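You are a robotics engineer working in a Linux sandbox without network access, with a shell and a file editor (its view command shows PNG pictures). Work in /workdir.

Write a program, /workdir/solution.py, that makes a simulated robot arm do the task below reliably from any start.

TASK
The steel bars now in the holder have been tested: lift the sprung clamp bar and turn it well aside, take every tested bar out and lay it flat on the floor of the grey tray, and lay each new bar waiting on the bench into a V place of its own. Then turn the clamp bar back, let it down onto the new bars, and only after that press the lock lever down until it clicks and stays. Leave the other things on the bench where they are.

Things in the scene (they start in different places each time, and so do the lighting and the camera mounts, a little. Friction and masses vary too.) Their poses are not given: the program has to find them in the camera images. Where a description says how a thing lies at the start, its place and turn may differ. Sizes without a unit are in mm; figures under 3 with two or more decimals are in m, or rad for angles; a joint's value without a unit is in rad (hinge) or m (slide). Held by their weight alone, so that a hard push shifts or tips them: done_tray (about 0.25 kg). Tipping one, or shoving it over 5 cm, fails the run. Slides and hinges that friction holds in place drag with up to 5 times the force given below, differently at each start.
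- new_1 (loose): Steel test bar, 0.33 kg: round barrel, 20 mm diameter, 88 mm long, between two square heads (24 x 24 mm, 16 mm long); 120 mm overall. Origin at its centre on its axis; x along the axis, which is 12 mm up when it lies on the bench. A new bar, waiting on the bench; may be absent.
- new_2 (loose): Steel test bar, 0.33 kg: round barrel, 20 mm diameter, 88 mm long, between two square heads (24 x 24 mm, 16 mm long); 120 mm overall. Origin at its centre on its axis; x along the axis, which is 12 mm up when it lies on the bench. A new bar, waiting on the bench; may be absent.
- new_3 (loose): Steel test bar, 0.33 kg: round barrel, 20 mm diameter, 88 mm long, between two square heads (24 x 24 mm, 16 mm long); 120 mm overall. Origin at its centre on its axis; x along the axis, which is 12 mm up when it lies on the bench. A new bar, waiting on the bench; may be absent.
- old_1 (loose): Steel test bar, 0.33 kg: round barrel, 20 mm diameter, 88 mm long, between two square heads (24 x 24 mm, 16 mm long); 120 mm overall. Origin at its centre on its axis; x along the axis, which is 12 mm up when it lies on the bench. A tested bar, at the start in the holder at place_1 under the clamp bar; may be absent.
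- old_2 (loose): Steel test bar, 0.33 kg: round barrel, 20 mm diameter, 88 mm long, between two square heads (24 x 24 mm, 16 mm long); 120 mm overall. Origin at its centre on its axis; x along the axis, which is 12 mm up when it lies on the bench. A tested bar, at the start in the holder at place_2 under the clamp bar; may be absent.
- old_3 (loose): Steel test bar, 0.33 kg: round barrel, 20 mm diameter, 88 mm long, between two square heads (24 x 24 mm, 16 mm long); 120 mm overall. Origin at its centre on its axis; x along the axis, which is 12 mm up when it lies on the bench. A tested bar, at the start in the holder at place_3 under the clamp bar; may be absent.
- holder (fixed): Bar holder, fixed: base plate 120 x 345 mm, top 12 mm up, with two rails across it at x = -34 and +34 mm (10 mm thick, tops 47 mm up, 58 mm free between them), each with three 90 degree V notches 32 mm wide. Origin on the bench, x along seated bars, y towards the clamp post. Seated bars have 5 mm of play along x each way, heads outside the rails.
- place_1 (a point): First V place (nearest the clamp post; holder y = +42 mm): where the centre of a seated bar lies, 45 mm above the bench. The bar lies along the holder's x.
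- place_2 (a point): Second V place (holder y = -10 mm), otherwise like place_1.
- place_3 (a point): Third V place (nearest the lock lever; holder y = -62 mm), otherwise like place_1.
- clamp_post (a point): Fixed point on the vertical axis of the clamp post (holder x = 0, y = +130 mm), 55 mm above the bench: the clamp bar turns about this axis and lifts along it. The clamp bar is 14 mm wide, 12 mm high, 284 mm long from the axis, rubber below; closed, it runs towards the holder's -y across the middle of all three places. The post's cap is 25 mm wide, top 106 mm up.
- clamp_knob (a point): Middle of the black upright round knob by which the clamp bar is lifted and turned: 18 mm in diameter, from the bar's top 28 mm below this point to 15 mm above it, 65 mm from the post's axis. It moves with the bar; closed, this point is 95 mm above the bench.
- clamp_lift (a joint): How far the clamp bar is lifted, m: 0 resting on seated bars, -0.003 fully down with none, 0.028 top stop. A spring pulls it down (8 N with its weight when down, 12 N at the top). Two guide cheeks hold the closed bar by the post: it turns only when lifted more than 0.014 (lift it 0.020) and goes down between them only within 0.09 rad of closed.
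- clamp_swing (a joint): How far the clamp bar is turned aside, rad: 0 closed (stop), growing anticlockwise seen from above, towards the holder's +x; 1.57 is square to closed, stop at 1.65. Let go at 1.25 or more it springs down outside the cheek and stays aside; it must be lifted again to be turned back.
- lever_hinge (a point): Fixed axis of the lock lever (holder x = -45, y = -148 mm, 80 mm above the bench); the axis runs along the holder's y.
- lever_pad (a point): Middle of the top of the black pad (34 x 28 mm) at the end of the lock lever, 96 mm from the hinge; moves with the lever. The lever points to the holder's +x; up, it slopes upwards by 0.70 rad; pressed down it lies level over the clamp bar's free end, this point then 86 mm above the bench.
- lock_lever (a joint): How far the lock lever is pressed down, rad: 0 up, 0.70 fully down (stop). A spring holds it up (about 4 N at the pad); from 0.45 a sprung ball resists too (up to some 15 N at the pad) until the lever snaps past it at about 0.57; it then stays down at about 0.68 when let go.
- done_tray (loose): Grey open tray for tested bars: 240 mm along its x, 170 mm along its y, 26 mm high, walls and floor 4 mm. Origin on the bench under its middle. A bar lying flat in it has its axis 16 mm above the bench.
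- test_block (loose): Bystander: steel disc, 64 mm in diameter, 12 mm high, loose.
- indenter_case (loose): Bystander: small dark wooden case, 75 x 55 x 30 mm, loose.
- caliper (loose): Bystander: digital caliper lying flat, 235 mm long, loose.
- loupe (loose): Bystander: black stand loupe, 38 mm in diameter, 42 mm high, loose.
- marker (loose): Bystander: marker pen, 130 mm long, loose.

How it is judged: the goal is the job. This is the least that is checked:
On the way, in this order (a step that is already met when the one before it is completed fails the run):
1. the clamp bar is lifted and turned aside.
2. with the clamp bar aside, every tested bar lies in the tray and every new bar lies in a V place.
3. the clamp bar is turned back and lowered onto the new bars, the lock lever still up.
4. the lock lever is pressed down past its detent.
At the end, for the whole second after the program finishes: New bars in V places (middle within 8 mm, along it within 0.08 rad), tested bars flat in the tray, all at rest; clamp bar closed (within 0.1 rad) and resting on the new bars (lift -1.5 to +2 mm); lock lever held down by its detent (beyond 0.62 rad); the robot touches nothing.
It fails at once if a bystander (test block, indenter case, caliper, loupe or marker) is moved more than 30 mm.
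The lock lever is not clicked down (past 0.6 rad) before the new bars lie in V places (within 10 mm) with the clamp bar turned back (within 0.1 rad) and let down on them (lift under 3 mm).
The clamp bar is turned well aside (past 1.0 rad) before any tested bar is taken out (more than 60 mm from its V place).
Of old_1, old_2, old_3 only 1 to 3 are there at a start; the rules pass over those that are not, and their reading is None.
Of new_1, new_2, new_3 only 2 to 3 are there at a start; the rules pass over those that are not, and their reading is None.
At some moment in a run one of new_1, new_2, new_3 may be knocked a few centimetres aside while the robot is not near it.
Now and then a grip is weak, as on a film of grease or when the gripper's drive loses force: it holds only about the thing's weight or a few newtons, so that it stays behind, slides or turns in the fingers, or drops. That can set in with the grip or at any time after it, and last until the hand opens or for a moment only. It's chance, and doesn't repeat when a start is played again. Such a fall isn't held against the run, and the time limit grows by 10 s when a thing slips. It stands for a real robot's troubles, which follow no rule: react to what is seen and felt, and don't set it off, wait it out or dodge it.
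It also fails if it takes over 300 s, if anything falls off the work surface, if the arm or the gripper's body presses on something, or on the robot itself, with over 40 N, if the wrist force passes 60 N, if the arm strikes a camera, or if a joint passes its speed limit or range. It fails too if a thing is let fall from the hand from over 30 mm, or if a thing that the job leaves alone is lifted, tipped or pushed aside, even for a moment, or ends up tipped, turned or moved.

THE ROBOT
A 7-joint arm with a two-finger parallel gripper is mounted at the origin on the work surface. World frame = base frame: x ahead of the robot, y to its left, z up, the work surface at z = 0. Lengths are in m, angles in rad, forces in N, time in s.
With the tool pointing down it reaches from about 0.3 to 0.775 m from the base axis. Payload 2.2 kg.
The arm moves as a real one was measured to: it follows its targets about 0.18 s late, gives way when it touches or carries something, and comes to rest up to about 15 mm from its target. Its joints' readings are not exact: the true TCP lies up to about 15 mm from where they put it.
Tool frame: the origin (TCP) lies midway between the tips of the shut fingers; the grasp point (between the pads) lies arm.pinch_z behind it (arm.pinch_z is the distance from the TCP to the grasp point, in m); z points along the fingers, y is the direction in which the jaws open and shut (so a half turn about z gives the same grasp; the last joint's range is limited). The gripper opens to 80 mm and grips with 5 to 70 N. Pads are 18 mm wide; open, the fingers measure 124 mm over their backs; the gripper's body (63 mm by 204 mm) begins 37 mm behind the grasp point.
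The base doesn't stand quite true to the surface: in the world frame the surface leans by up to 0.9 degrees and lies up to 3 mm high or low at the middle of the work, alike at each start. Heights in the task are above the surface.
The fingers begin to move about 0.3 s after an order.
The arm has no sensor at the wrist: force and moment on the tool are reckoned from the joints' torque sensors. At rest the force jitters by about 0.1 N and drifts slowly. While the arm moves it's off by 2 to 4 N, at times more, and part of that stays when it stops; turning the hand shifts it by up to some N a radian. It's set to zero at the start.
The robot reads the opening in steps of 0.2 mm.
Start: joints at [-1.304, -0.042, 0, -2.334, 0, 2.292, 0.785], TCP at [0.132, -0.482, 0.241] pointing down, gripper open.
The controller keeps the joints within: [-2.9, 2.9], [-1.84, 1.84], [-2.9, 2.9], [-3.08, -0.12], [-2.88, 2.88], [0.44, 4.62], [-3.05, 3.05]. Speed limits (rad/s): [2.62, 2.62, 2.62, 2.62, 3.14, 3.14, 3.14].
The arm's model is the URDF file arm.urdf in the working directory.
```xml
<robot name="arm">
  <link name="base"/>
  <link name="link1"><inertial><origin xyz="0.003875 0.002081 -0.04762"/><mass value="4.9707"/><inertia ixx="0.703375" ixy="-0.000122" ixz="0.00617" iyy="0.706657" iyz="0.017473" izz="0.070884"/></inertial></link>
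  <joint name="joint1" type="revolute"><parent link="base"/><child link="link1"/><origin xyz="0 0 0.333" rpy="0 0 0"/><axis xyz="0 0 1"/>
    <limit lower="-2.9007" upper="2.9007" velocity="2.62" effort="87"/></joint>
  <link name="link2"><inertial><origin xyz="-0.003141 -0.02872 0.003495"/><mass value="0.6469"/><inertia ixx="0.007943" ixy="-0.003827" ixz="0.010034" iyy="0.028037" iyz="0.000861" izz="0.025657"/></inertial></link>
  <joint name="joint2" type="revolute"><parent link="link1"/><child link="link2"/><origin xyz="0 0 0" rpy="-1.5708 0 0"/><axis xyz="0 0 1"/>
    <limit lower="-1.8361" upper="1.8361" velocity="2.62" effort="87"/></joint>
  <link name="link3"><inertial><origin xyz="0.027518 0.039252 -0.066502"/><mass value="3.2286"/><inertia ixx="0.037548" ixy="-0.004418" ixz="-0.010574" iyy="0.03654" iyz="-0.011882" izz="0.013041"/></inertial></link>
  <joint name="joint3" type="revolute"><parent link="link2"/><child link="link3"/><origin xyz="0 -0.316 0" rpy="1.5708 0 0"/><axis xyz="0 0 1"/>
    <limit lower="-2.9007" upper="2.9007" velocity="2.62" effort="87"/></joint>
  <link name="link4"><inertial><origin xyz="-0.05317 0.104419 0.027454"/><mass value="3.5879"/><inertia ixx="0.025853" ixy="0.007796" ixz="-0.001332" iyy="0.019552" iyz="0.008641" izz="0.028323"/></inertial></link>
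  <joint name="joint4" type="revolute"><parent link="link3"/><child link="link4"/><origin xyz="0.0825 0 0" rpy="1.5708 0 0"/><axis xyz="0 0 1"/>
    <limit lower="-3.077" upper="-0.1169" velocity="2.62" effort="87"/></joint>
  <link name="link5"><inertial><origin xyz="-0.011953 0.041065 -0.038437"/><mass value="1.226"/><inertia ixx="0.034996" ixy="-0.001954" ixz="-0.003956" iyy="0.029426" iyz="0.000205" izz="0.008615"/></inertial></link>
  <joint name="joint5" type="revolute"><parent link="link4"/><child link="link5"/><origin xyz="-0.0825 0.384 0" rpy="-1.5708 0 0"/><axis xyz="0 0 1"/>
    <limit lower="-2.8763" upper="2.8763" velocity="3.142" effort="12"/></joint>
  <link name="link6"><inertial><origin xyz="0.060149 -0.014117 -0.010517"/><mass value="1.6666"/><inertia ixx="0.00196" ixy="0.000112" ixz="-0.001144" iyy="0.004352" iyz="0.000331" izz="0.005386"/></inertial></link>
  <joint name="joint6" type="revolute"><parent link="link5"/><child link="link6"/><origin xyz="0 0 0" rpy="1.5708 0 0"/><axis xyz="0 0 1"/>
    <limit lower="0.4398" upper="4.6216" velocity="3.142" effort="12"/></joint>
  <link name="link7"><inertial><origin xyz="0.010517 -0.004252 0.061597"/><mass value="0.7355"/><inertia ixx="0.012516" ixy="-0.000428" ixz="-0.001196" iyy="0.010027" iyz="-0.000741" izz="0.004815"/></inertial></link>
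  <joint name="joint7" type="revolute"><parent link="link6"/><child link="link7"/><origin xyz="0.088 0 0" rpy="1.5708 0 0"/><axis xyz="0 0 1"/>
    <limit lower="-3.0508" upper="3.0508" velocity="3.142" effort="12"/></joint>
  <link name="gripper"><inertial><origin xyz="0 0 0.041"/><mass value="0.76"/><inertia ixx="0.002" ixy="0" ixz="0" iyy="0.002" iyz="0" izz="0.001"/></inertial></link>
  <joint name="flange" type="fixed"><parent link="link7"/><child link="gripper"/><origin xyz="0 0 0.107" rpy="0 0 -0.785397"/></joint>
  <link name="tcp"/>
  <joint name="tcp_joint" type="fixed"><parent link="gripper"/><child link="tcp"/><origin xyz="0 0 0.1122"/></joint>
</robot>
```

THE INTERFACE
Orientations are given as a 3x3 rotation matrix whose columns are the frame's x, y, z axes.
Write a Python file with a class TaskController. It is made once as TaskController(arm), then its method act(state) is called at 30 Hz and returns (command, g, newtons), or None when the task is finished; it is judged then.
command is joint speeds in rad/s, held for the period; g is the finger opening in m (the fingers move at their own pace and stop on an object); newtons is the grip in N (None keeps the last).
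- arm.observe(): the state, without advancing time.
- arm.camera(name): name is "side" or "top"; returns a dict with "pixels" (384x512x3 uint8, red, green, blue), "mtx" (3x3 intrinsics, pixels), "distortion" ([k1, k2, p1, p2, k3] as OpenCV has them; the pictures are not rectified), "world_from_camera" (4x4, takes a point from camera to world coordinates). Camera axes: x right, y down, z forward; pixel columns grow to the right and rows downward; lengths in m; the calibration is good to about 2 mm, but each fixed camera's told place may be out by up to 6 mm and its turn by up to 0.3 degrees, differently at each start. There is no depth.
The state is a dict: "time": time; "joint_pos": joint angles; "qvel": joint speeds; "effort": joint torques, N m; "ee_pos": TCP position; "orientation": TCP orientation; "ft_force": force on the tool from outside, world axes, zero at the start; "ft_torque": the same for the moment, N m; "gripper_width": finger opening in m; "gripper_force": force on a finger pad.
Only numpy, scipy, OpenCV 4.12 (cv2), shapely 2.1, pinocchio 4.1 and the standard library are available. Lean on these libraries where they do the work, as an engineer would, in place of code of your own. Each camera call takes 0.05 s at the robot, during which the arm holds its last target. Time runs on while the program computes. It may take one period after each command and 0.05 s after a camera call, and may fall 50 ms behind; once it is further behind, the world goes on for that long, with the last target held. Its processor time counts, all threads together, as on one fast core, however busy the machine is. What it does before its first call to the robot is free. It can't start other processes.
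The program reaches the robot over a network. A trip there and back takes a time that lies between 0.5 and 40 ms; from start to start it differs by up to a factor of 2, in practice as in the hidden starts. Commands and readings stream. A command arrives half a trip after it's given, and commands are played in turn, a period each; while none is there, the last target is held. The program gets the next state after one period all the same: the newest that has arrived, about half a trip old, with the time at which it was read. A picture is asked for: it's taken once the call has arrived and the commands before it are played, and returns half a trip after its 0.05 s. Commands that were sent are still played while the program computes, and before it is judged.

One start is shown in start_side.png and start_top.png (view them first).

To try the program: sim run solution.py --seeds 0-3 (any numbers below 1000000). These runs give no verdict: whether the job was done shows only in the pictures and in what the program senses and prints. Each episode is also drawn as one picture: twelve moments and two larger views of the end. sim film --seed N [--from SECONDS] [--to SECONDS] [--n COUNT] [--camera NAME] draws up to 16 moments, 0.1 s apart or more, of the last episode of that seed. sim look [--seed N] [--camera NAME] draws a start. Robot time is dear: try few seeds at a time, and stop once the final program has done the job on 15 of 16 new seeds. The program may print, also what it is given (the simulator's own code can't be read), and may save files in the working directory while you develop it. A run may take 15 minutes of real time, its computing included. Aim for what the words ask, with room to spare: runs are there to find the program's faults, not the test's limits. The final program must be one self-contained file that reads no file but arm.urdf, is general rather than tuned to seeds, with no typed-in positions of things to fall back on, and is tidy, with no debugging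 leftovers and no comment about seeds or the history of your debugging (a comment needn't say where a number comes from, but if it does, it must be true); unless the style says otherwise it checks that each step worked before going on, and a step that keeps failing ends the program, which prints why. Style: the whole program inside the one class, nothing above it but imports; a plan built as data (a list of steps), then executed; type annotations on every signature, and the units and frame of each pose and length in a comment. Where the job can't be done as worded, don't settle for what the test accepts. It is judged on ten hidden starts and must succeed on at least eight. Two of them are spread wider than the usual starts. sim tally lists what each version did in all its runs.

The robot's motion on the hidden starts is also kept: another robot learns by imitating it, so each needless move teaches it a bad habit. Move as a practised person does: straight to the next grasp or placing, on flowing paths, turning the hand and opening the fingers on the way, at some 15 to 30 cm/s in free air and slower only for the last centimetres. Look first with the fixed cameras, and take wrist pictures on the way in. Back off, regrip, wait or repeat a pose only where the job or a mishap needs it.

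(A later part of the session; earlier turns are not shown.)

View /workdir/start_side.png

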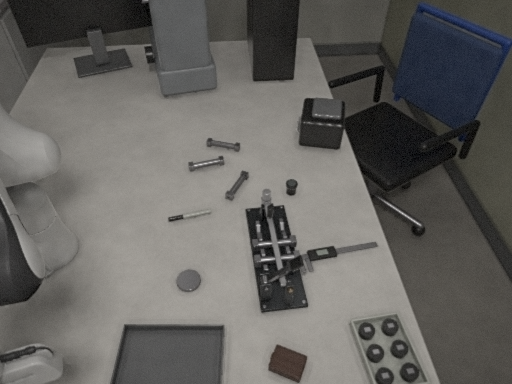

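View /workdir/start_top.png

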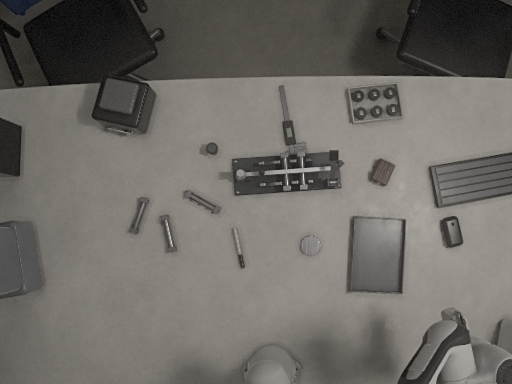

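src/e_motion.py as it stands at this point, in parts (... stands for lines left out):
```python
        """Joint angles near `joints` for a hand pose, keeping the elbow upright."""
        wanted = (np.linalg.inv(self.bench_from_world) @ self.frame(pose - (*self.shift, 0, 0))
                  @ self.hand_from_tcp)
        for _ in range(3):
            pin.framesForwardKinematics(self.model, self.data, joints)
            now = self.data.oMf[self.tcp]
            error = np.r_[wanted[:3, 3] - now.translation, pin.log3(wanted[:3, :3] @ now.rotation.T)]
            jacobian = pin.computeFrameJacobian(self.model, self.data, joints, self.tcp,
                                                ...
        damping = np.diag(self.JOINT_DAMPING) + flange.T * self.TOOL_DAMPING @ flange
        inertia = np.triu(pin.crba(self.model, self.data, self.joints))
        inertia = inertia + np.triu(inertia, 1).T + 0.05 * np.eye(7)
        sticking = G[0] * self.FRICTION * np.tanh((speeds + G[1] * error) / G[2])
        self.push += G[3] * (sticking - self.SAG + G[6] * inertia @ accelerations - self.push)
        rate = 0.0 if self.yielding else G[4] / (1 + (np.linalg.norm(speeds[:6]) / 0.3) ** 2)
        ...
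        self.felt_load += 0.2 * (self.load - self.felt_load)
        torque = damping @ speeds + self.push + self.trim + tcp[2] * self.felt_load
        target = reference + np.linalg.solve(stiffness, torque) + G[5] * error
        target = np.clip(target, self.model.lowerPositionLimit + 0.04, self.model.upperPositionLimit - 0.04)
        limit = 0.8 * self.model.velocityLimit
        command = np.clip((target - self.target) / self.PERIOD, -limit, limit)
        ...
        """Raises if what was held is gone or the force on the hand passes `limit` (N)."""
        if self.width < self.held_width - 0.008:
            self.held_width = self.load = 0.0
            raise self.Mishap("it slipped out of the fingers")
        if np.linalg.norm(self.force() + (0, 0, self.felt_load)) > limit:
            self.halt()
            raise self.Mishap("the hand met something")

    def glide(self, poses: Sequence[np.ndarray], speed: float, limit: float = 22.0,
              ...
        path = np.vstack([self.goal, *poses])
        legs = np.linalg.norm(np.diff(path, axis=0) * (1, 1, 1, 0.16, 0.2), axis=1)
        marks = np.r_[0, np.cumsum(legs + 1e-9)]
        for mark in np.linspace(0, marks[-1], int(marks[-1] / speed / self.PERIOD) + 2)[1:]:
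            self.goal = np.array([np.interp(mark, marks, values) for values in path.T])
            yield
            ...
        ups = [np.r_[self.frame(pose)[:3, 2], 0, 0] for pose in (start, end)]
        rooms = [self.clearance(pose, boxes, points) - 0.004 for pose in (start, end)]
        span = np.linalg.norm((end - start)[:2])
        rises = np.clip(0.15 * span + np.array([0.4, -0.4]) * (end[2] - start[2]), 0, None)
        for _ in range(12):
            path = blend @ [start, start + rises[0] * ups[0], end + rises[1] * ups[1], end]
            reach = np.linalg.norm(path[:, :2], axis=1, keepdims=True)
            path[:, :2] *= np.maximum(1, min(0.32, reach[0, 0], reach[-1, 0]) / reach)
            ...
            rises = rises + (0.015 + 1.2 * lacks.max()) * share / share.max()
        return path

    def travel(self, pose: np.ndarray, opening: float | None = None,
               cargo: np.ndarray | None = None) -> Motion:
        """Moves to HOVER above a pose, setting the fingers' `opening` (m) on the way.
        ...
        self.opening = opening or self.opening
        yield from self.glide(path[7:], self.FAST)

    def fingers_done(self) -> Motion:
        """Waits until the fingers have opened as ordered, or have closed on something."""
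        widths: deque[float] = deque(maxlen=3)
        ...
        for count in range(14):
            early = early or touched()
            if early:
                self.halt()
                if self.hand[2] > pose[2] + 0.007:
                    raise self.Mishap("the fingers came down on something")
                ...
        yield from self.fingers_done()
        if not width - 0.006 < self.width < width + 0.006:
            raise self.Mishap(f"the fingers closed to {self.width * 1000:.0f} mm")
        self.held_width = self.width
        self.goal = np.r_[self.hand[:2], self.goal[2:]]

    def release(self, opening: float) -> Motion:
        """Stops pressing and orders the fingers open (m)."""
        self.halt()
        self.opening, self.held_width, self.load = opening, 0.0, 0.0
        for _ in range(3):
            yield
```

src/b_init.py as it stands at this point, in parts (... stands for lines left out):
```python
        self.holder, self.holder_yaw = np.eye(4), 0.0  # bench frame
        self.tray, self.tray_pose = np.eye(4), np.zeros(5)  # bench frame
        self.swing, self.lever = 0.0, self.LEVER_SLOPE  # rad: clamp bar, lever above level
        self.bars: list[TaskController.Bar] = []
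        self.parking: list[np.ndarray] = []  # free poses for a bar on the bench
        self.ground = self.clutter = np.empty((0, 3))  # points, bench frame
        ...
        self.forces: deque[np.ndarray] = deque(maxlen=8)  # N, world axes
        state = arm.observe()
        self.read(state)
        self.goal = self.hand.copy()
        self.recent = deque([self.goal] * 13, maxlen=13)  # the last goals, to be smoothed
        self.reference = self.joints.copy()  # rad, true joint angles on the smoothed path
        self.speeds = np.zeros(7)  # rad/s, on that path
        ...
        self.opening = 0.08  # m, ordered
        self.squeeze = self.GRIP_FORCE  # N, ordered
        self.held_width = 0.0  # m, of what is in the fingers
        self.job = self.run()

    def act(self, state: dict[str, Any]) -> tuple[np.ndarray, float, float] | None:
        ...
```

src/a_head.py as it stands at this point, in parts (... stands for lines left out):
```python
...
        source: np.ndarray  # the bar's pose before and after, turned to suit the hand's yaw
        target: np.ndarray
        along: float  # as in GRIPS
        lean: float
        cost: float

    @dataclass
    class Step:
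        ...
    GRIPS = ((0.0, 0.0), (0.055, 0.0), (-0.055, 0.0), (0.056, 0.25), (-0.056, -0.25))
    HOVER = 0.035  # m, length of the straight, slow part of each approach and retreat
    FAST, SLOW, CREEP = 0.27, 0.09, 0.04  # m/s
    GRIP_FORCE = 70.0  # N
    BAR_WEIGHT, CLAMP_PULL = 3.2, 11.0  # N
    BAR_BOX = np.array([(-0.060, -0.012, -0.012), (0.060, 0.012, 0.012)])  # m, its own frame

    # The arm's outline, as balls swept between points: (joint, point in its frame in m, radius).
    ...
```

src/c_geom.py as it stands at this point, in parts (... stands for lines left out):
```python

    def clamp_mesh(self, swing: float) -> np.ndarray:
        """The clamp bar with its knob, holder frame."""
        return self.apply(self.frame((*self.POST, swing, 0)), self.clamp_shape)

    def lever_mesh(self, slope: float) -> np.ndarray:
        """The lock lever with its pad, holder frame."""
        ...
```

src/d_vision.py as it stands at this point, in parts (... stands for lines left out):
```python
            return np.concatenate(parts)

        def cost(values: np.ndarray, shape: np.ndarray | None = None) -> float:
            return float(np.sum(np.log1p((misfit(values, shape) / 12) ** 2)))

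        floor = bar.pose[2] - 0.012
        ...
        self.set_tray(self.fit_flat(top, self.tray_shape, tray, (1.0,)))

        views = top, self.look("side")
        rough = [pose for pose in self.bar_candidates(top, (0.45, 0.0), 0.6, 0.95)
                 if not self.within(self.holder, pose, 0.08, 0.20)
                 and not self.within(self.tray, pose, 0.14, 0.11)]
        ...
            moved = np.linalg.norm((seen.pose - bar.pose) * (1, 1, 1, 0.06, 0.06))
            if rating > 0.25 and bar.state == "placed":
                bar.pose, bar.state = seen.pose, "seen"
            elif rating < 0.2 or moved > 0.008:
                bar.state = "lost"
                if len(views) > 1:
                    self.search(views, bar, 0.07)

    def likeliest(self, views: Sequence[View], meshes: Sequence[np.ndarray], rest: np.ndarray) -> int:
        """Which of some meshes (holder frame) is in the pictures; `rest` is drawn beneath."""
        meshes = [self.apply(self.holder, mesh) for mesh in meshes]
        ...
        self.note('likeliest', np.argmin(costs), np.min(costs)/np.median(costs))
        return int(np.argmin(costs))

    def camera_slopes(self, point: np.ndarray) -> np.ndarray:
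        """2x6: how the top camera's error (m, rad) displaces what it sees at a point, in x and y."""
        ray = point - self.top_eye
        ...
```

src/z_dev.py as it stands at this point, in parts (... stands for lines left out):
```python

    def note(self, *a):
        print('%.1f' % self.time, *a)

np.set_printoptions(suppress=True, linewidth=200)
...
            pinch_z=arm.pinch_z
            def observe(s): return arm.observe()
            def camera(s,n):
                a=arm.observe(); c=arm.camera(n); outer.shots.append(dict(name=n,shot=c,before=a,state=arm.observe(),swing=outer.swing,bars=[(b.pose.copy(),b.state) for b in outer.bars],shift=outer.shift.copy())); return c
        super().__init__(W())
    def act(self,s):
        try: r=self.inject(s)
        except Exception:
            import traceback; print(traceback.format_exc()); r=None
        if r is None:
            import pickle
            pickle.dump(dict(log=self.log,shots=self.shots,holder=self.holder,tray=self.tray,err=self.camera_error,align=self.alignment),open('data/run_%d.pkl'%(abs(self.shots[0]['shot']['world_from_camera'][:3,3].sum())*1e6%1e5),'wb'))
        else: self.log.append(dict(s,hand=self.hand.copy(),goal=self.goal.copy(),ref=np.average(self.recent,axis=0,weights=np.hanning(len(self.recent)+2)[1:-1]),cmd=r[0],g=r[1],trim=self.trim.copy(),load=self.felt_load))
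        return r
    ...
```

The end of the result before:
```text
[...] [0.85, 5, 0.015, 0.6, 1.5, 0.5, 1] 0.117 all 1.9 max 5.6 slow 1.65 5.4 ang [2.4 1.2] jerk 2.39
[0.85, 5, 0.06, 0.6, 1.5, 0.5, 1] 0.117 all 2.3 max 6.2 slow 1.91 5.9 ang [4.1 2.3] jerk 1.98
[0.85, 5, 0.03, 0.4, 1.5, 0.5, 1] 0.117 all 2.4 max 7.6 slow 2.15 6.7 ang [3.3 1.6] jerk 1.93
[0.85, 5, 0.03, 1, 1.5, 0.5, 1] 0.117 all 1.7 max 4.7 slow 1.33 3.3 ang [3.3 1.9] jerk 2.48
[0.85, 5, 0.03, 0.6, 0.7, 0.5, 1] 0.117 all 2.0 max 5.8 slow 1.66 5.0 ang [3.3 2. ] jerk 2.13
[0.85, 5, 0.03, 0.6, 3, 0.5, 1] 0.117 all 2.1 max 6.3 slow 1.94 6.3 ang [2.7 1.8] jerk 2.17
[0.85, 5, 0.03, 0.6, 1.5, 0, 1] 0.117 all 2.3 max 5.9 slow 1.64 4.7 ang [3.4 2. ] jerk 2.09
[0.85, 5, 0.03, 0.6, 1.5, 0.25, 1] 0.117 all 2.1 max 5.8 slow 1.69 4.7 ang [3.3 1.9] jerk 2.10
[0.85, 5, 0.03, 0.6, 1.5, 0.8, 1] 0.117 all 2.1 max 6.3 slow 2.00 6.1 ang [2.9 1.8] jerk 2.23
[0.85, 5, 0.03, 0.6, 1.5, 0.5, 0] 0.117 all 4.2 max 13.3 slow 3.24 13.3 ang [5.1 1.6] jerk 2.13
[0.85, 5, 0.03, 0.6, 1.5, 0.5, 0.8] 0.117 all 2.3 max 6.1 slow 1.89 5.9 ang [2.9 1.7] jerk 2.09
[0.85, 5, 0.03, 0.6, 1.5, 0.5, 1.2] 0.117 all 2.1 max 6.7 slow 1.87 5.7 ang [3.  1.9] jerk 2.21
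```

```bash
cd /workdir; python - <<'E'
s=open('src/e_motion.py').read()
a=s.index("        sticking = G"); b=s.index("        target = np.clip(target")
s=s[:a]+'''        sticking = 0.85 * self.FRICTION * np.tanh((speeds + 5 * error) / 0.025)
        self.push += 0.5 * (sticking - self.SAG - self.push)
        rate = 0.0 if self.yielding else 1.2 / (1 + (np.linalg.norm(speeds[:6]) / 0.3) ** 2)
        self.trim = np.clip(self.trim + rate * self.PERIOD * stiffness @ error, -self.FRICTION, self.FRICTION)
        self.felt_load += 0.2 * (self.load - self.felt_load)
        torque = (0.9 * inertia @ accelerations + damping @ speeds + self.push + self.trim
                  + tcp[2] * self.felt_load)
        target = reference + np.linalg.solve(stiffness, torque) + 0.4 * error
'''+s[b:]
s=s.replace('''        self.halt()
        self.opening, self.held_width, self.load = opening''','''        self.goal = self.hand.copy()
        self.opening, self.held_width, self.load = opening''').replace("        for _ in range(3):\n            yield\n","        for _ in range(8):\n            yield\n")
s=s.replace('''(end[2] - start[2]), 0, None)
''','''(end[2] - start[2]), 0, None)
        rises *= np.array([start[2], end[2]]) < 0.17
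''')
s=s.replace('''            raise self.Mishap("it slipped out of the fingers")
''','''            raise self.Mishap("it slipped out of the fingers")
        self.loosened |= self.held_width > 0 and self.pad_force < 0.6 * self.squeeze
''')
a=s.index("    def travel("); b=s.index("    def fingers_done")
s=s[:a]+'''    def travel(self, pose: np.ndarray, opening: float | None = None, cargo: np.ndarray | None = None,
               upset: Callable[[], bool] | None = None) -> Motion:
        """Moves to HOVER above a pose, setting the fingers' `opening` (m) on the way.

        `cargo` is a box round what is carried, hand frame. `upset` is asked before the way down,
        and after that if the grip loosens; the move ends early and returns True if it says so.
        """
        def loosened_and_upset() -> bool:
            return self.loosened and self.pad_force > 0.6 * self.squeeze and upset()

        boxes = self.hand_boxes(max(opening or 0.0, self.width))
        boxes = boxes if cargo is None else np.vstack([boxes, [cargo]])
        above = np.linalg.norm((pose - self.goal)[:2]) < 0.01 and self.goal[2] > pose[2] + self.HOVER
        start = self.raised(self.goal, self.HOVER * (self.goal[2] < 0.15 and not above))
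        path = self.arch(start, self.raised(pose, self.HOVER), boxes)
        yield from self.fingers_done()
        self.yielding = False
        yield from self.glide([start], 1.4 * self.SLOW)
        yield from self.glide(path[:6], self.FAST)
        self.opening = opening or self.opening
        yield from self.glide(path[6:13], self.FAST)
        if upset and upset():
            return True
        return (yield from self.glide(path[13:], self.FAST, until=upset and loosened_and_upset))

'''+s[b:]
s=s.replace('''        for mark in np.linspace(0, marks[-1], int(marks[-1] / speed / self.PERIOD) + 2)[1:]:''','''        for mark in np.linspace(0, marks[-1], max(1, round(marks[-1] / speed / self.PERIOD)) + 1)[1:]:''')
s=s.replace('''        self.held_width = self.width
''','''        self.held_width, self.loosened = self.width, False
''')
open('src/e_motion.py','w').write(s)

s=open('src/b_init.py').read()
s=s.replace("        self.job =","        self.loosened = False  # the grip's force has sagged since the bar was last seen in it\n        self.job =")
s=s.replace("        self.bars:","        self.clamp_known = True\n        self.bars:")
s=s.replace("        self.job =","        self.tries: Counter[str] = Counter()\n        self.job =")
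open('src/b_init.py','w').write(s)

s=open('src/a_head.py').read()
s=s.replace("    HOVER =","    AWKWARD_GRIPS = ((0.025, 0.0), (-0.025, 0.0), (0.0, 0.45), (0.0, -0.45), (0.056, 0.6), (-0.056, -0.6))\n    HOVER =")
s=s.replace("    GRIP_FORCE = 70.0  # N\n","    GRIP_FORCE = 70.0  # N\n    MAX_TRIES = 9  # of one kind of step\n")
open('src/a_head.py','w').write(s)

s=open('src/c_geom.py').read()
s=s.replace('''        return self.apply(self.frame((*self.POST, swing, 0)), self.clamp_shape)
''','''        return self.apply(self.frame((*self.POST[:2], self.clamp_lift(swing), swing, 0)), self.clamp_shape)

    @staticmethod
    def clamp_lift(swing: float) -> float:
        """Where the clamp bar rests (m): on the bars, on a guide cheek, or beside it."""
        return 0.0 if swing < 0.09 else 0.014 if swing < 1.15 else -0.003
''')
open('src/c_geom.py','w').write(s)

s=open('src/d_vision.py').read()
s=s.replace("moved > 0.008","moved > 0.005")
a=s.index("    def likeliest"); b=s.index("    def camera_slopes")
s=s[:a]+'''    def scene_comparer(self, views: Sequence[View], around: Sequence[np.ndarray],
                       top: np.ndarray, blur: float = 0.7) -> Callable[[np.ndarray], np.ndarray]:
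        """Like comparer(), for a mesh in front of the known scene with `top` on the holder."""
        under = np.vstack([self.ground_mesh(),
                           *[self.bar_mesh(bar.pose) for bar in self.bars if bar.state in ("seen", "placed")],
                           self.apply(self.holder, top)])
        under[..., 3] -= 95 * (under[..., 3] >= 200)
        comparers = [self.comparer(view, np.vstack(around), under, under[:0], blur) for view in views]

        def difference(mesh: np.ndarray) -> np.ndarray:
            return np.concatenate([compare(mesh) for compare in comparers])

        return difference

    def likeliest(self, views: Sequence[View], meshes: Sequence[np.ndarray], top: np.ndarray) -> np.ndarray:
        """For each of some meshes, how badly it suits the pictures; `top` as for scene_comparer()."""
        compare = self.scene_comparer(views, meshes, top, 1.0)
        return np.array([self.badness(compare(mesh)) for mesh in meshes])

    @staticmethod
    def badness(difference: np.ndarray) -> float:
        """A measure of the difference from a picture that forgives things left undrawn."""
        return float(np.sum(np.log1p((difference / 12) ** 2)))

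'''+s[b:]
s=s.replace("float(np.sum(np.log1p((misfit(values, shape) / 12) ** 2)))","self.badness(misfit(values, shape))")
s=s.replace('''        rough = [pose for pose in self.bar_candidates(top''','''        for bar in self.bars:
            along = self.apply(np.linalg.inv(self.holder), self.fit_bar(views[:1], bar, free=(0,))[0].pose[:3])[0]
            self.note('along', round(along*1e3,1))
            bar.pose = self.seat(self.place_of(bar), np.clip(along, -0.005, 0.005))
        rough = [pose for pose in self.bar_candidates(top''')
open('src/d_vision.py','w').write(s)

s=open('src/f_task.py').read()
s=s.replace("targets: Sequence[np.ndarray]) -> list[Transfer | None]:","targets: Sequence[np.ndarray],\n                  grips: Sequence[tuple[float, float]] = GRIPS) -> list[Transfer | None]:").replace("in self.GRIPS:","in grips:")
s=s.replace("0.5 * (lean != 0)","2 * abs(lean)")
a=s.index("    def pick("); b=s.index("    def check_scene")
s=s[:a]+'''    def pick(self, bar: Bar, transfer: Transfer) -> Motion:
        """Grips a bar. Returns the grip (along, lean, rise), or None if the bar has moved."""
        pose = self.hand_on(transfer.source, transfer.along, transfer.lean)
        thickness = self.thickness(transfer.along)
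        yield from self.travel(pose, thickness + transfer.play)
        if bar.pose[2] < 0.014:
            self.inspect([self.look("side")], [bar])
            if bar.state == "lost":
                return None
        bar.state = "held"
        yield from self.approach(pose)
        self.check_scene()
        yield from self.confirm_grip(thickness)
        along, _, rise = self.apply(np.linalg.inv(self.frame(transfer.source)), self.hand[:3])
        self.note('grip', ((self.hand-pose)*1e3).round(1), round(self.width*1e3,1), self.pad_force)
        self.load = self.BAR_WEIGHT
        return np.array([along, self.hand[4] - transfer.source[4], rise])

    def held_pose(self, hand: np.ndarray, grip: np.ndarray) -> np.ndarray:
        """The pose of a bar in the hand; the inverse of hand_on()."""
        along, lean, rise = grip
        return self.hand_on(hand - (0, 0, 0, 0, lean), -along, 0.0, -rise)

    def seen_turn(self, views: Sequence[View], grip: np.ndarray) -> float:
        """By how much (rad of lean) the held bar is seen to have turned between the fingers."""
        turns = np.array([0.0, 0.15, 0.3, 0.45, 0.6, 0.8, 1.0, 1.2, 1.4, 1.6])
        turns = turns * np.sign(grip[0]) if abs(grip[0]) > 0.01 else np.r_[turns[:6], -turns[1:6]]
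        meshes = [self.bar_mesh(self.held_pose(self.hand, grip + (0, turn, 0)), views[0].eye) for turn in turns]
        badness = self.likeliest(views, meshes, self.holder_top(self.swing, self.lever))
        self.loosened = False
        self.note('turn', len(views), grip.round(3), (badness-badness[0]).round())
        return float(turns[np.argmin(badness - 25 * (turns == 0))])

    def measure_grip(self, grip: np.ndarray) -> Motion:
        """Stops, and sees how the bar now lies in the fingers."""
        def misfit(trial: np.ndarray) -> np.ndarray:
            return compare(self.bar_mesh(self.held_pose(self.hand, trial), views[0].eye))

        yield from self.settle(35.0)
        views = self.look("side"), self.look("top")
        grip = grip + (0, self.seen_turn(views, grip), 0)
        for blur in (1.3, 0.7):
            compare = self.scene_comparer(views, [self.bar_mesh(self.held_pose(self.hand, grip))],
                                          self.holder_top(self.swing, self.lever), blur)
            grip = self.fit(misfit, grip, np.array([0.001, 0.02, 0.001]))
        self.note('measured', grip.round(3))
        return grip

    def lower(self, pose: np.ndarray, arc: Sequence[np.ndarray] = ()) -> Motion:
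        """Lowers a bar until it rests, with the hand at `pose`; returns how far (m) it stays above.

        A bar that hangs askew is first stood on its low end and led down along `arc`.
        """
        calm = np.mean(self.forces, axis=0)[2]

        def touched() -> bool:
            return self.force()[2] > calm + 9

        if len(arc):
            yield from self.glide(arc[:1], 1.5 * self.CREEP, until=touched)
            self.yielding, self.squeeze = True, 15.0
            yield from self.glide(arc[1:], self.SLOW, 28.0)
        stopped = yield from self.glide([self.raised(pose, 0.008)], self.SLOW, until=touched)
        stopped = stopped or (yield from self.glide([self.raised(pose, 0.001)], self.CREEP, until=touched))
        self.yielding, self.load = True, 0.0
        stopped = stopped or (yield from self.glide([self.raised(pose, -0.003)], self.CREEP, until=touched))
        if not stopped or self.hand[2] > pose[2] + 0.003:
            self.goal[2] = max(self.goal[2], self.hand[2] - 0.015)
            yield from self.settle(30.0)
        self.note('lower', stopped, ((self.hand-pose)*1e3).round(1), (self.force()).round(1), round(calm,1))
        return self.hand[2] - pose[2]

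    def carry(self, bar: Bar, target: np.ndarray, grip: np.ndarray) -> Motion:
        """Takes the held bar to a pose and lowers it there. Returns the pose it was given.

        A bar that has shifted in the fingers is levelled by pitching the hand. If there is no
        room for that in its V place, it is laid on the bench to be gripped afresh.
        """
        def upset() -> bool:
            return self.seen_turn([self.look("side")], grip) != 0

        for _ in range(4):
            along, lean, rise = grip
            droop = lean - np.clip(lean, -0.55, 0.55)
            pose = self.hand_on(target, along, lean - droop, rise)
            room = self.clearance(pose, self.hand_boxes(self.width), self.obstacles())
            if target[2] > 0.03 and (droop or room < -0.002):
                spots = [twin for spot in self.free_poses(bar, self.parking, 0.02) for twin in self.half_turns(spot)]
                target = spots[np.argmin([np.linalg.norm((spot - pose)[:4] * (1, 1, 0, 0.1)) for spot in spots])]
                pose = self.hand_on(target, along, lean - droop, rise)
            low_end = np.array([-0.060 * np.sign(droop), 0, -0.012])
            arc = [np.r_[self.apply(self.frame(target), low_end + self.apply(
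                self.frame((0, 0, 0, 0, -angle)), (along, 0, rise) - low_end)), pose[3:]]
                for angle in np.linspace(droop, 0, 10)[:-1]] if droop else []
            first = arc[0] if arc else pose
            in_hand = np.linalg.inv(self.frame(first)) @ self.frame(self.held_pose(first, grip))
            corners = self.apply(in_hand, list(product(*self.BAR_BOX.T)))
            self.load, self.squeeze = self.BAR_WEIGHT, self.GRIP_FORCE
            try:
                if not (yield from self.travel(first, cargo=np.array([corners.min(0), corners.max(0)]), upset=upset)):
                    gap = yield from self.lower(pose, arc)
                    if gap < (0.004 if target[2] > 0.03 else 0.008):
                        return target
                    self.goal = self.raised(self.hand, 0.02)
            except self.Mishap:
                if not self.held_width:
                    raise
                self.goal = self.raised(self.hand, 0.02)
            grip = yield from self.measure_grip(grip + (0, -droop * (self.squeeze < self.GRIP_FORCE), 0))
        yield from self.glide([self.raised(self.goal, -self.goal[2])], self.CREEP, 12.0)
        raise self.Mishap("the bar does not go down into its place")

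    def move_bar(self, bar: Bar, place: int | None) -> Motion:
        """Takes a bar to a V place, or to the tray if `place` is None.

        If no grip suits both ends of the way, the bar is laid on the bench first.
        """
        targets = self.tray_poses(bar) if place is None else self.free_poses(bar, [self.seat(place)], 0.005)
        spots = [spot for spot in self.free_poses(bar, self.parking, 0.025)
                 if np.linalg.norm((spot - bar.pose)[:2]) > 0.03]
        for poses, grips in ((targets, self.GRIPS), (targets if place is None else spots, self.AWKWARD_GRIPS + self.GRIPS)):
            ways = [way for way in self.transfers(bar, poses, grips) if way]
            if ways:
                break
        else:
            raise self.Mishap("the hand has no room to take the bar")
        transfer = ways[np.argmin([way.cost for way in ways])]
        self.note('transfer', transfer.source.round(3), transfer.target.round(3), transfer.along, transfer.lean, round(transfer.cost,1))
        grip = yield from self.pick(bar, transfer)
        if grip is not None:
            target = yield from self.carry(bar, transfer.target, grip)
            yield from self.release(self.width + 0.012)
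            self.check_scene()
            bar.pose, bar.state = target, "placed"

'''+s[b:]
s=s.replace("            sources = options(bar.pose, along, lean, 0.016)","            sources = options(bar.pose, along, lean, play)")
s=s.replace("        best: list[","        play = 0.022 if bar.pose[2] < 0.014 and grips is self.GRIPS else 0.014\n        best: list[").replace("along, lean, cost)","along, lean, play, cost)")
a=s.index("        lift = 0.0 if start"); b=s.index("    def press_lever")
s=s[:a]+'''        middle = (start + swing) / 2
        yaws = [twin[3] - middle for twin in self.half_turns(self.knob_pose(middle, 0, self.holder_yaw + np.pi / 2))
                if abs(twin[3] - middle - self.holder_yaw) < 2]
        yaw = yaws[np.argmin(np.abs(np.add(yaws, start) - self.goal[3]))]
        grip = self.knob_pose(start, self.clamp_lift(start), yaw)
        yield from self.travel(grip, 0.046)
        if not self.sightings:
            yield from self.glide([self.raised(grip, 0.018)], 0.6 * self.SLOW)
            self.register_hand(self.look("top"), 0.002)
        self.clamp_known = False
        yield from self.approach(grip)
        self.check_scene()
        if swing or all(self.is_done(bar) for bar in self.bars):
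            yield from self.confirm_grip(0.018)
            self.note('knob', ((self.hand-grip)*1e3).round(1), self.width, self.force().round(1))
            yield from self.swing_knob(swing, yaw, (self.hand - grip) * (0.5, 0.5, 1, 0, 0))
        self.clamp_known = True
        yield from self.release(0.036)

    def swing_knob(self, swing: float, yaw: float, offset: np.ndarray) -> Motion:
        """Leads the gripped knob up, round to `swing` (rad) and down.

        `yaw` is as for knob_pose(); `offset` is the hand's pose less the planned one.
        """
        def on_knob(angle: float, lift: float) -> np.ndarray:
            return self.knob_pose(angle, lift, yaw) + offset

        def lifted() -> bool:
            return self.hand[2] > on_knob(0, 0.013)[2]

        def turned() -> bool:
            return abs(self.hand_swing() - swing) < 0.15

        self.load = self.CLAMP_PULL
        yield from self.glide([on_knob(self.swing, 0.022)], 0.8 * self.SLOW)
        if not (yield from self.settle(until=lifted)):
            raise self.Mishap("the clamp bar does not come up")
        angles = np.linspace(self.swing, swing or -0.02, 16)[1:]
        yield from self.glide([on_knob(angle, 0.022) for angle in angles], 0.22, 18.0)
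        if not (yield from self.settle(18.0, turned)):
            raise self.Mishap("the clamp bar does not turn")
        rest = on_knob(swing, self.clamp_lift(swing))
        self.note('turned', round(self.hand_swing(),3), ((self.hand-rest)*1e3).round(1), self.force().round(1))
        yield from self.glide([self.raised(rest, 0.008)], 0.7 * self.SLOW)
        self.load = 0.6 * self.CLAMP_PULL
        yield from self.glide([rest], self.CREEP)
        self.load = 0.0
        yield from self.settle()
        self.swing = self.hand_swing()
        self.note('down', round(self.hand_swing(),3), ((self.hand-rest)*1e3).round(1), self.force().round(1))
        if not (self.swing > 1.3 if swing else self.swing < 0.08 and self.hand[2] < rest[2] + 0.003):
            raise self.Mishap("the clamp bar did not come down in its place")

    def look_at_clamp(self) -> Motion:
        """Sees how far the clamp bar is turned, and checks the bars that should lie under it."""
        yield from self.settle()
        views = self.look("top"), self.look("side")
        for angles in (np.arange(0, 1.68, 0.06), np.array([-0.04, -0.02, 0, 0.02, 0.04])):
            angles = (angles + self.swing * (len(angles) == 5)).clip(0, 1.65)
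            meshes = [self.apply(self.holder, self.clamp_mesh(angle)) for angle in angles]
            self.swing = float(angles[self.likeliest(views, meshes, self.holder_top(None, self.lever)).argmin()])
        self.clamp_known = True
        self.note('clamp seen', self.swing)
        self.inspect(views, [bar for bar in self.bars if not bar.tested and self.is_done(bar)])

'''+s[b:]
a=s.index("        self.look_at_lever([self"); b=s.index("    # ---------------------------------------------------------------- the job")
s=s[:a]+'''        slopes = 0.02, self.LEVER_SLOPE
        meshes = [self.apply(self.holder, self.lever_mesh(slope)) for slope in slopes]
        badness = self.likeliest([self.look("side")], meshes, self.holder_top(self.swing, None))
        self.note('lever', badness.round())
        self.lever = slopes[badness.argmin()]
        if self.lever > 0.1:
            raise self.Mishap("the lock lever did not stay down")

'''+s[b:]
s=s.replace('''self.failures["find a bar again"]))
                 for bar in self.bars if bar.state == "lost"]
''','''self.tries["find a bar again"]))
                 for bar in self.bars if bar.state == "lost"]
        if not self.clamp_known:
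            steps.insert(0, self.Step("find the clamp bar again", self.look_at_clamp))
''')
a=s.index("    def run(")
s=s[:a]+'''    def recover(self) -> Motion:
        """After a mishap: lets go, rises a little, and notes what has to be looked for."""
        self.load = 0.0
        if self.held_width and not self.clamp_known:
            self.goal = self.raised(self.hand, -0.02)
            for _ in range(20):
                yield
        empty = self.width < 0.012
        if not empty:
            yield from self.release(min(self.width + 0.012, 0.08) if self.opening == 0 else self.opening)
            yield from self.fingers_done()
        self.held_width, self.opening, self.yielding = 0.0, self.opening if not empty else 0.036, False
        spot = self.hand.copy()
        bars = [bar for bar in self.bars if bar.state == "held"]
        low = min([bar.pose[2] for bar in bars], default=self.KNOB_Z) + 0.055
        self.goal = self.raised(self.goal, max(0.0, low - self.goal[2]) if empty else self.HOVER)
        for _ in range(18):
            yield
        for bar in bars:
            if np.linalg.norm((spot - bar.pose)[:2]) < 0.07:
                bar.state = "lost"
                seen, rating = self.fit_bar([self.look("top"), self.look("side")], bar)
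                self.note('stayed', rating, ((seen.pose-bar.pose)*1e3).round(1))
                if rating > 0.5 and np.linalg.norm((seen.pose - bar.pose) * (1, 1, 1, 0.06, 0)) < 0.003:
                    bar.state = "seen"
            else:
                bar.pose, bar.state = np.array([*spot[:2], 0.012, spot[3], 0]), "lost"

    def run(self) -> Motion:
        """Executes the plan step by step, planning anew from what each step has brought about."""
        try:
            self.find_scene()
        except self.Mishap as mishap:
            print(f"Stopped before moving: {mishap}.")
            return
        trouble = "it has no effect"
        while steps := self.plan():
            step = steps[0]
            if self.tries[step.name] == self.MAX_TRIES:
                print(f"Stopped: cannot {step.name}: {trouble}.")
                return
            self.tries[step.name] += 1
            self.note('STEP', step.name)
            try:
                yield from step.run()
            except self.Mishap as mishap:
                trouble = str(mishap)
                print(f"At {self.time:.1f} s, trying to {step.name}: {trouble}.")
                yield from self.recover()
        print("Done: the new bars are clamped and locked, the tested ones lie in the tray.")
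'''
open('src/f_task.py','w').write(s)
s=open('src/a_head.py').read()
s=s.replace("        lean: float\n","        lean: float\n        play: float  # m by which the fingers open wider than the bar\n")
open('src/a_head.py','w').write(s)
s=open('src/z_dev.py').read()
s=s.replace("        print('%.1f' % self.time, *a)","""        if a[0]=='inspect' and a[-1]>.4 and abs(a[-2][:3]).max()<2.5 and (a[3]!='placed' or a[2]): return
        if a[0]=='cap' and abs(a[-1]).max()<1.3: return
        if a[0] in ('start','along','turned'): return
        print('%.1f' % self.time, *a)""")
s=s.replace("        if r is None:\n","""        w=self.held_width>0 and s['gripper_force']<.9*self.squeeze
        if w!=getattr(self,'w0',False): print('%.2f'%s['time'],'WEAK' if w else 'weak ends',round(s['gripper_force']))
        self.w0=w
        if r is None:
""").replace("shift=outer.shift.copy())","shift=outer.shift.copy(),hand=outer.hand.copy())")
s=s.replace("            pickle.dump(dict(log","            print('run_%d'%(abs(self.shots[0]['shot']['world_from_camera'][:3,3].sum())*1e6%1e5))\n            pickle.dump(dict(log")
open('src/z_dev.py','w').write(s)
E
sh build.sh; sim run dev.py --seeds 2-3
```

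```text
seed 2: ran (68.5 s, 3.43 s of it while the program computed)
  peaks (forces smoothed over 0.04 s; joint_speed as a share of its limit): {'wrist_N': 27.44, 'joint_speed': 0.65}
  printed:
    0.8 STEP turn the clamp bar aside
    4.8 cap [0.637 0.036 0.404] [-7.5 -0. ] [-7.5 -0. ]
    6.0 knob [ 2.   0.5 -0.8 -2.7  2.4] 0.017113 [ 1.8 -0.3  1.2]
    8.7 down 1.506 [ 0.7 -0.2  0.4 -4.9 -4.1] [ 0.3 -0.9 -1.4]
    8.9 STEP lay a tested bar in the tray
    8.9 transfer [ 0.632  0.012  0.045 -0.162  0.   ] [ 0.531 -0.354  0.016 -1.554 -0.   ] -0.055 0.0 4.7
    11.3 grip [ 0.6 -0.2  0.4  1.2 -0.4] 23.4 69.89194393157959
    12.6 turn 1 [-0.054 -0.     0.002] [  0. 118. 487. 564. 546. 569. 610. 496. 463. 343.]
    14.6 lower False [-0.6 -0.2  0.4  5.1 -2. ] [-0.5  0.1  1.7] -2.6
    15.0 STEP lay a tested bar in the tray
    15.0 transfer [ 0.622 -0.039  0.045 -0.162  0.   ] [ 0.469 -0.355  0.016 -1.554 -0.   ] 0.0 0.0 1.9
    18.2 inspect 2 True placed [ 0.531 -0.354  0.016 -1.554 -0.   ] [-2.5 -0.6  0.  -7.4  0. ] 0.83
    18.4 grip [-0.9 -0.3  0.5 -4.6  1.1] 18.8 69.9933148920536
    19.7 turn 1 [-0.001  0.001  0.002] [   0. -100.  -75.   22.   32.   16.   45.  126.  230.  280.  333.]
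    20.3 turn 2 [-0.001  0.001  0.002] [  0.  59.  73.  87. 218. 305.  83. 124. 146. 175. 170.]
    20.3 measured [-0.004  0.06   0.002]
    20.9 turn 1 [-0.004  0.06   0.002] [   0.  -68. -135. -218. -154. -109.   40.   60.   62.   45.   15.]
    21.4 turn 2 [-0.004  0.06   0.002] [  0.  56. 109. 213. 243. 315.  38.  71.  88.  96. 122.]
    21.4 measured [-0.004  0.047  0.001]
    21.8 turn 1 [-0.004  0.047  0.001] [  0.  17.  79. 191. 262. 315.  20.  50.  99. 120. 121.]
    23.2 lower False [ 0.3 -0.9  2.6  1.1 -4.6] [-0.9  0.2  4.1] -2.3
    23.6 STEP lay a tested bar in the tray
    23.6 transfer [ 0.614 -0.09   0.045 -0.162  0.   ] [ 0.593 -0.353  0.016  1.587  0.   ] 0.056 0.25 6.0
    27.2 grip [-0.6  0.   0.4 -2.6  1. ] 23.5 69.97586131095886
    28.4 turn 1 [0.055 0.251 0.002] [  0. 194. 428. 495. 498. 684. 835. 748. 518. 393.]
    30.5 lower False [ 0.5  1.5  0.3  1.7 -0.4] [-2.2  1.4  1.7] -2.2
    30.9 STEP seat a new bar
    30.9 transfer [0.622 0.292 0.012 1.221 0.   ] [ 0.624 -0.039  0.045 -0.162  0.   ] 0.0 0.0 1.3
    35.3 inspect 2 True placed [ 0.593 -0.353  0.016  1.587  0.   ] [-0.5  8.4  0.  16.9  0. ] 0.65
    35.6 grip [-0.6  0.5 -1.3  5.4  1.6] 18.8 69.95154485106468
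    36.8 turn 1 [0.    0.002 0.001] [   0.  -51.  -31.   53.   78.  100. -100.   27.  123.  175.  228.]
    37.3 turn 2 [0.    0.002 0.001] [  0.  79.  85. 139. 245. 344.  44. 176. 312. 393. 443.]
    37.3 measured [ 0.002 -0.028 -0.002]
    38.1 turn 1 [ 0.002 -0.028 -0.002] [   0.  -61.    2.  100.  165.  208. -106.  -13.   74.  167.  241.]
    38.7 turn 2 [ 0.002 -0.028 -0.002] [  0. 125. 177. 150. 199. 372. 222. 333. 418. 432. 465.]
    38.7 measured [ 0.001  0.036 -0.003]
    39.0 turn 1 [ 0.001  0.036 -0.003] [  0. 127. 111. 125. 217. 378.  48. 209. 294. 357. 384.]
    40.3 lower False [ 0.5 -0.3  3.4  4.6 -3.1] [-1.6 -1.4  2.4] -3.7
    40.7 STEP seat a new bar
    40.7 transfer [0.377 0.393 0.012 0.099 0.   ] [ 0.632  0.012  0.045 -0.162  0.   ] -0.055 0.0 3.5
    44.4 inspect 2 False placed [ 0.624 -0.039  0.045 -0.162  0.   ] [-0.1 -0.2  0.9 -2.5 -3. ] 0.65
    44.6 grip [-0.6  0.9  0.6 -0.5  1.9] 23.4 69.99226570129395
    45.9 turn 1 [-0.056  0.002  0.003] [  0. 127. 484. 606. 615. 610. 623. 624. 651. 605.]
    47.8 lower False [-0.5 -0.1 -0.1  0.1 -1.9] [-1.1 -0.3  0.3] -3.8
    48.2 STEP seat a new bar
    48.2 transfer [0.441 0.234 0.012 1.546 0.   ] [ 0.615 -0.09   0.045  2.979 -0.   ] -0.056 -0.25 5.9
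    50.0 inspect 1 False seen [0.441 0.234 0.012 1.546 0.   ] [0. 0. 0. 0. 0.] nan
    51.0 inspect 2 False placed [ 0.632  0.012  0.045 -0.162  0.   ] [-0.6  0.1  0.  -1.2  1.5] 0.54
    51.2 grip [ 0.6  0.4  0.9 -1.6 -1.8] 23.4 69.93069648742676
    52.25 WEAK 41
    52.32 weak ends 70
    52.5 turn 1 [-0.056 -0.252  0.003] [  0. -17.  17.  17.  17.  17.  16.  16.  17.  17.]
    54.3 lower True [-0.6  0.6 12.5 -2.8 -3.1] [-0.7 -0.7  7.3] -3.2
    54.9 turn 2 [-0.056 -0.252  0.003] [   0. -359. -388. -149.  153.  252.  258.  237.  148.  172.]
    54.9 measured [-0.058 -0.402  0.011]
    55.4 turn 1 [-0.058 -0.402  0.011] [   0.  -42. -123.  -36.  198.  331.  363.  409.  420.  413.]
    56.1 turn 2 [-0.058 -0.402  0.011] [  0. 252. 341. 399. 368. 501. 519. 509. 434. 475.]
    56.1 measured [-0.059 -0.413  0.011]
    56.3 turn 1 [-0.059 -0.413  0.011] [  0. 267. 389. 450. 416. 533. 556. 538. 444. 496.]
    57.4 lower False [-1.6  0.8 -5.3 -2.5 -3.3] [-1.3 -0.7 -2. ] -3.0
    57.7 STEP close the clamp bar
    59.9 inspect 2 False placed [ 0.615 -0.09   0.045  2.979 -0.   ] [-1.5 -0.   0.7 -2.5 13.5] 0.46
    60.2 knob [-1.   0.2  0.8  1.4 -3.7] 0.017113 [-1.8 -0.   0.5]
    63.0 down 0.033 [ 3.1  3.3 -0.3  1.7 -3.9] [ 3.3  3.6 -3.2]
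    63.3 STEP press the lock lever
    66.1 pressed [-0.9 -1.4  3.7  1.6  2.7] [0.5 0.3 2.2]
    67.1 lever [1183. 1969.]
    Done: the new bars are clamped and locked, the tested ones lie in the tray.
    run_39379
seed 3: ran (71.06 s, 3.38 s of it while the program computed)
  peaks (forces smoothed over 0.04 s; joint_speed as a share of its limit): {'wrist_N': 29.15, 'joint_speed': 0.42}
  printed:
    0.6 STEP turn the clamp bar aside
    4.3 cap [0.486 0.057 0.404] [-1.5  2.9] [-1.5  2.9]
    5.5 knob [ 2.6 -0.6 -0.9 -1.8  1.6] 0.017113 [ 7.8 -1.1 -9.2]
    8.2 down 1.508 [ 3.4  0.7 -0.2 -8.7 -8. ] [ 2.6 -0.1 -3.7]
    8.4 STEP lay a tested bar in the tray
    8.4 transfer [ 0.49  -0.071  0.045  0.033  0.   ] [ 0.504 -0.397  0.016 -1.525 -0.   ] 0.056 0.25 4.2
    10.9 grip [-0.4  0.5  0.8 -5.5 -0.2] 23.5 69.99989032745361
    12.4 turn 1 [0.056 0.25  0.003] [  0.  94. 119. 159. 140. 144. 161. 161. 161. 149.]
    14.5 lower False [-0.9 -0.9  1.1 -0.7 -2.9] [-0.5 -1.   1. ] -3.8
    14.8 cap [ 0.509 -0.518  0.294] [-2.5  6.7] [-1.3  3.4]
    14.9 STEP seat a new bar
    14.9 transfer [ 0.49   0.333  0.012 -0.152 -0.   ] [ 0.487 -0.019  0.045  0.033  0.   ] 0.0 0.0 1.0
    18.9 inspect 1 False seen [0.49  0.333 0.012 2.99  0.   ] [-0.4 -5.2  0.  34.9  0. ] 0.73
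    18.9 STEP find a bar again
    21.8 inspect 2 True placed [ 0.504 -0.397  0.016 -1.525 -0.   ] [-2.7  0.8  0.   6.2  0. ] 0.49
    21.8 search [0.487 0.32  0.012 3.011 0.   ] [0.49  0.333 0.012 2.988 0.   ] 0.63
    21.8 STEP seat a new bar
    21.8 transfer [ 0.49   0.333  0.012 -0.154 -0.   ] [ 0.487 -0.019  0.045  0.033  0.   ] 0.0 0.0 0.2
    24.2 inspect 1 False seen [0.49  0.333 0.012 2.988 0.   ] [-1.2 -5.2  0.  39.2  0. ] 0.75
    24.2 STEP find a bar again
    27.3 search [0.487 0.32  0.012 3.011 0.   ] [0.49  0.333 0.012 2.988 0.   ] 0.64
    27.3 STEP seat a new bar
    27.3 transfer [ 0.49   0.333  0.012 -0.154 -0.   ] [ 0.487 -0.019  0.045  0.033  0.   ] 0.0 0.0 0.2
    30.0 inspect 1 False seen [0.49  0.333 0.012 2.988 0.   ] [-1.4 -6.2  0.  41.2  0. ] 0.76
    30.0 STEP find a bar again
    33.3 search [0.487 0.32  0.012 3.011 0.   ] [0.49  0.333 0.012 2.989 0.   ] 0.64
    33.3 STEP seat a new bar
    33.3 transfer [ 0.49   0.333  0.012 -0.153 -0.   ] [ 0.487 -0.019  0.045  0.033  0.   ] 0.0 0.0 0.1
    36.1 inspect 1 False seen [0.49  0.333 0.012 2.989 0.   ] [-0.6 -6.3  0.  46.8  0. ] 0.77
    36.1 STEP find a bar again
    39.6 search [0.465 0.386 0.012 3.011 0.   ] [0.471 0.4   0.012 2.992 0.   ] 0.61
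    39.6 STEP seat a new bar
    39.6 transfer [ 0.471  0.4    0.012 -0.15  -0.   ] [ 0.487 -0.019  0.045  0.033  0.   ] 0.0 0.0 0.1
    42.8 inspect 1 False seen [0.471 0.4   0.012 2.992 0.   ] [-0.2 -5.8  0.   4.4  0. ] 0.78
    42.8 STEP find a bar again
    46.5 search [0.465 0.388 0.012 3.011 0.   ] [0.471 0.4   0.012 2.992 0.   ] 0.62
    46.5 STEP seat a new bar
    46.5 transfer [ 0.471  0.4    0.012 -0.15  -0.   ] [ 0.487 -0.019  0.045  0.033  0.   ] 0.0 0.0 0.1
    49.7 inspect 1 False seen [0.471 0.4   0.012 2.992 0.   ] [-0.4 -4.4  0.   2.   0. ] 0.78
    51.0 grip [-0.6 -0.7 -1.4  0.7  3.1] 18.8 69.99979063868523
    52.2 turn 1 [-0.001  0.003  0.001] [  0. 176. 400. 542. 549. 541.  87. 314. 473. 568. 518.]
    54.1 lower False [-0.6 -1.  -0.3 -2.3 -2. ] [-1.7 -0.1 -0.7] -4.1
    54.5 STEP seat a new bar
    54.5 transfer [ 0.573  0.236  0.012 -0.189 -0.   ] [0.485 0.033 0.045 0.033 0.   ] -0.055 0.0 4.6
    56.3 inspect 1 False seen [0.573 0.236 0.012 2.953 0.   ] [-1.  -2.9  0.   3.9  0. ] 0.66
    57.4 inspect 2 False placed [ 0.487 -0.019  0.045  0.033  0.   ] [-1.5  0.1  1.5  1.8  0.5] 0.39
    57.6 grip [-0.6 -0.1 -1.4  0.7  1.9] 23.4 69.97244238853455
    58.5 turn 1 [-0.056  0.002  0.001] [   0.  146.  701.  937.  959.  970. 1036. 1019.  991. 1007.]
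    60.1 lower False [ 0.8 -1.2 -0.1 -5.  -3.8] [-2.  -0.9  0.8] -4.2
    60.5 STEP close the clamp bar
    62.5 inspect 2 False placed [0.485 0.033 0.045 0.033 0.   ] [ 1.5  0.5  0.  14.9 -6.3] 0.28
    62.8 knob [ 0.2  0.2  1.6  4.1 -0.8] 0.017113 [-1.  -0.6 -0.7]
    65.6 down 0.047 [ 2.7  3.1 -0.2  1.4  0.9] [ 3.6  1.5 -3.1]
    65.9 STEP press the lock lever
    68.6 pressed [-0.7 -0.7  3.3  5.9 -3.5] [ 1.7 -0.5  1.1]
    69.6 lever [1098. 1764.]
    Done: the new bars are clamped and locked, the tested ones lie in the tray.
    run_36677
seed 2 drawn, picture: /workdir/pics/film_41_2.png
seed 3 drawn, picture: /workdir/pics/film_41_3.png
2 run
```

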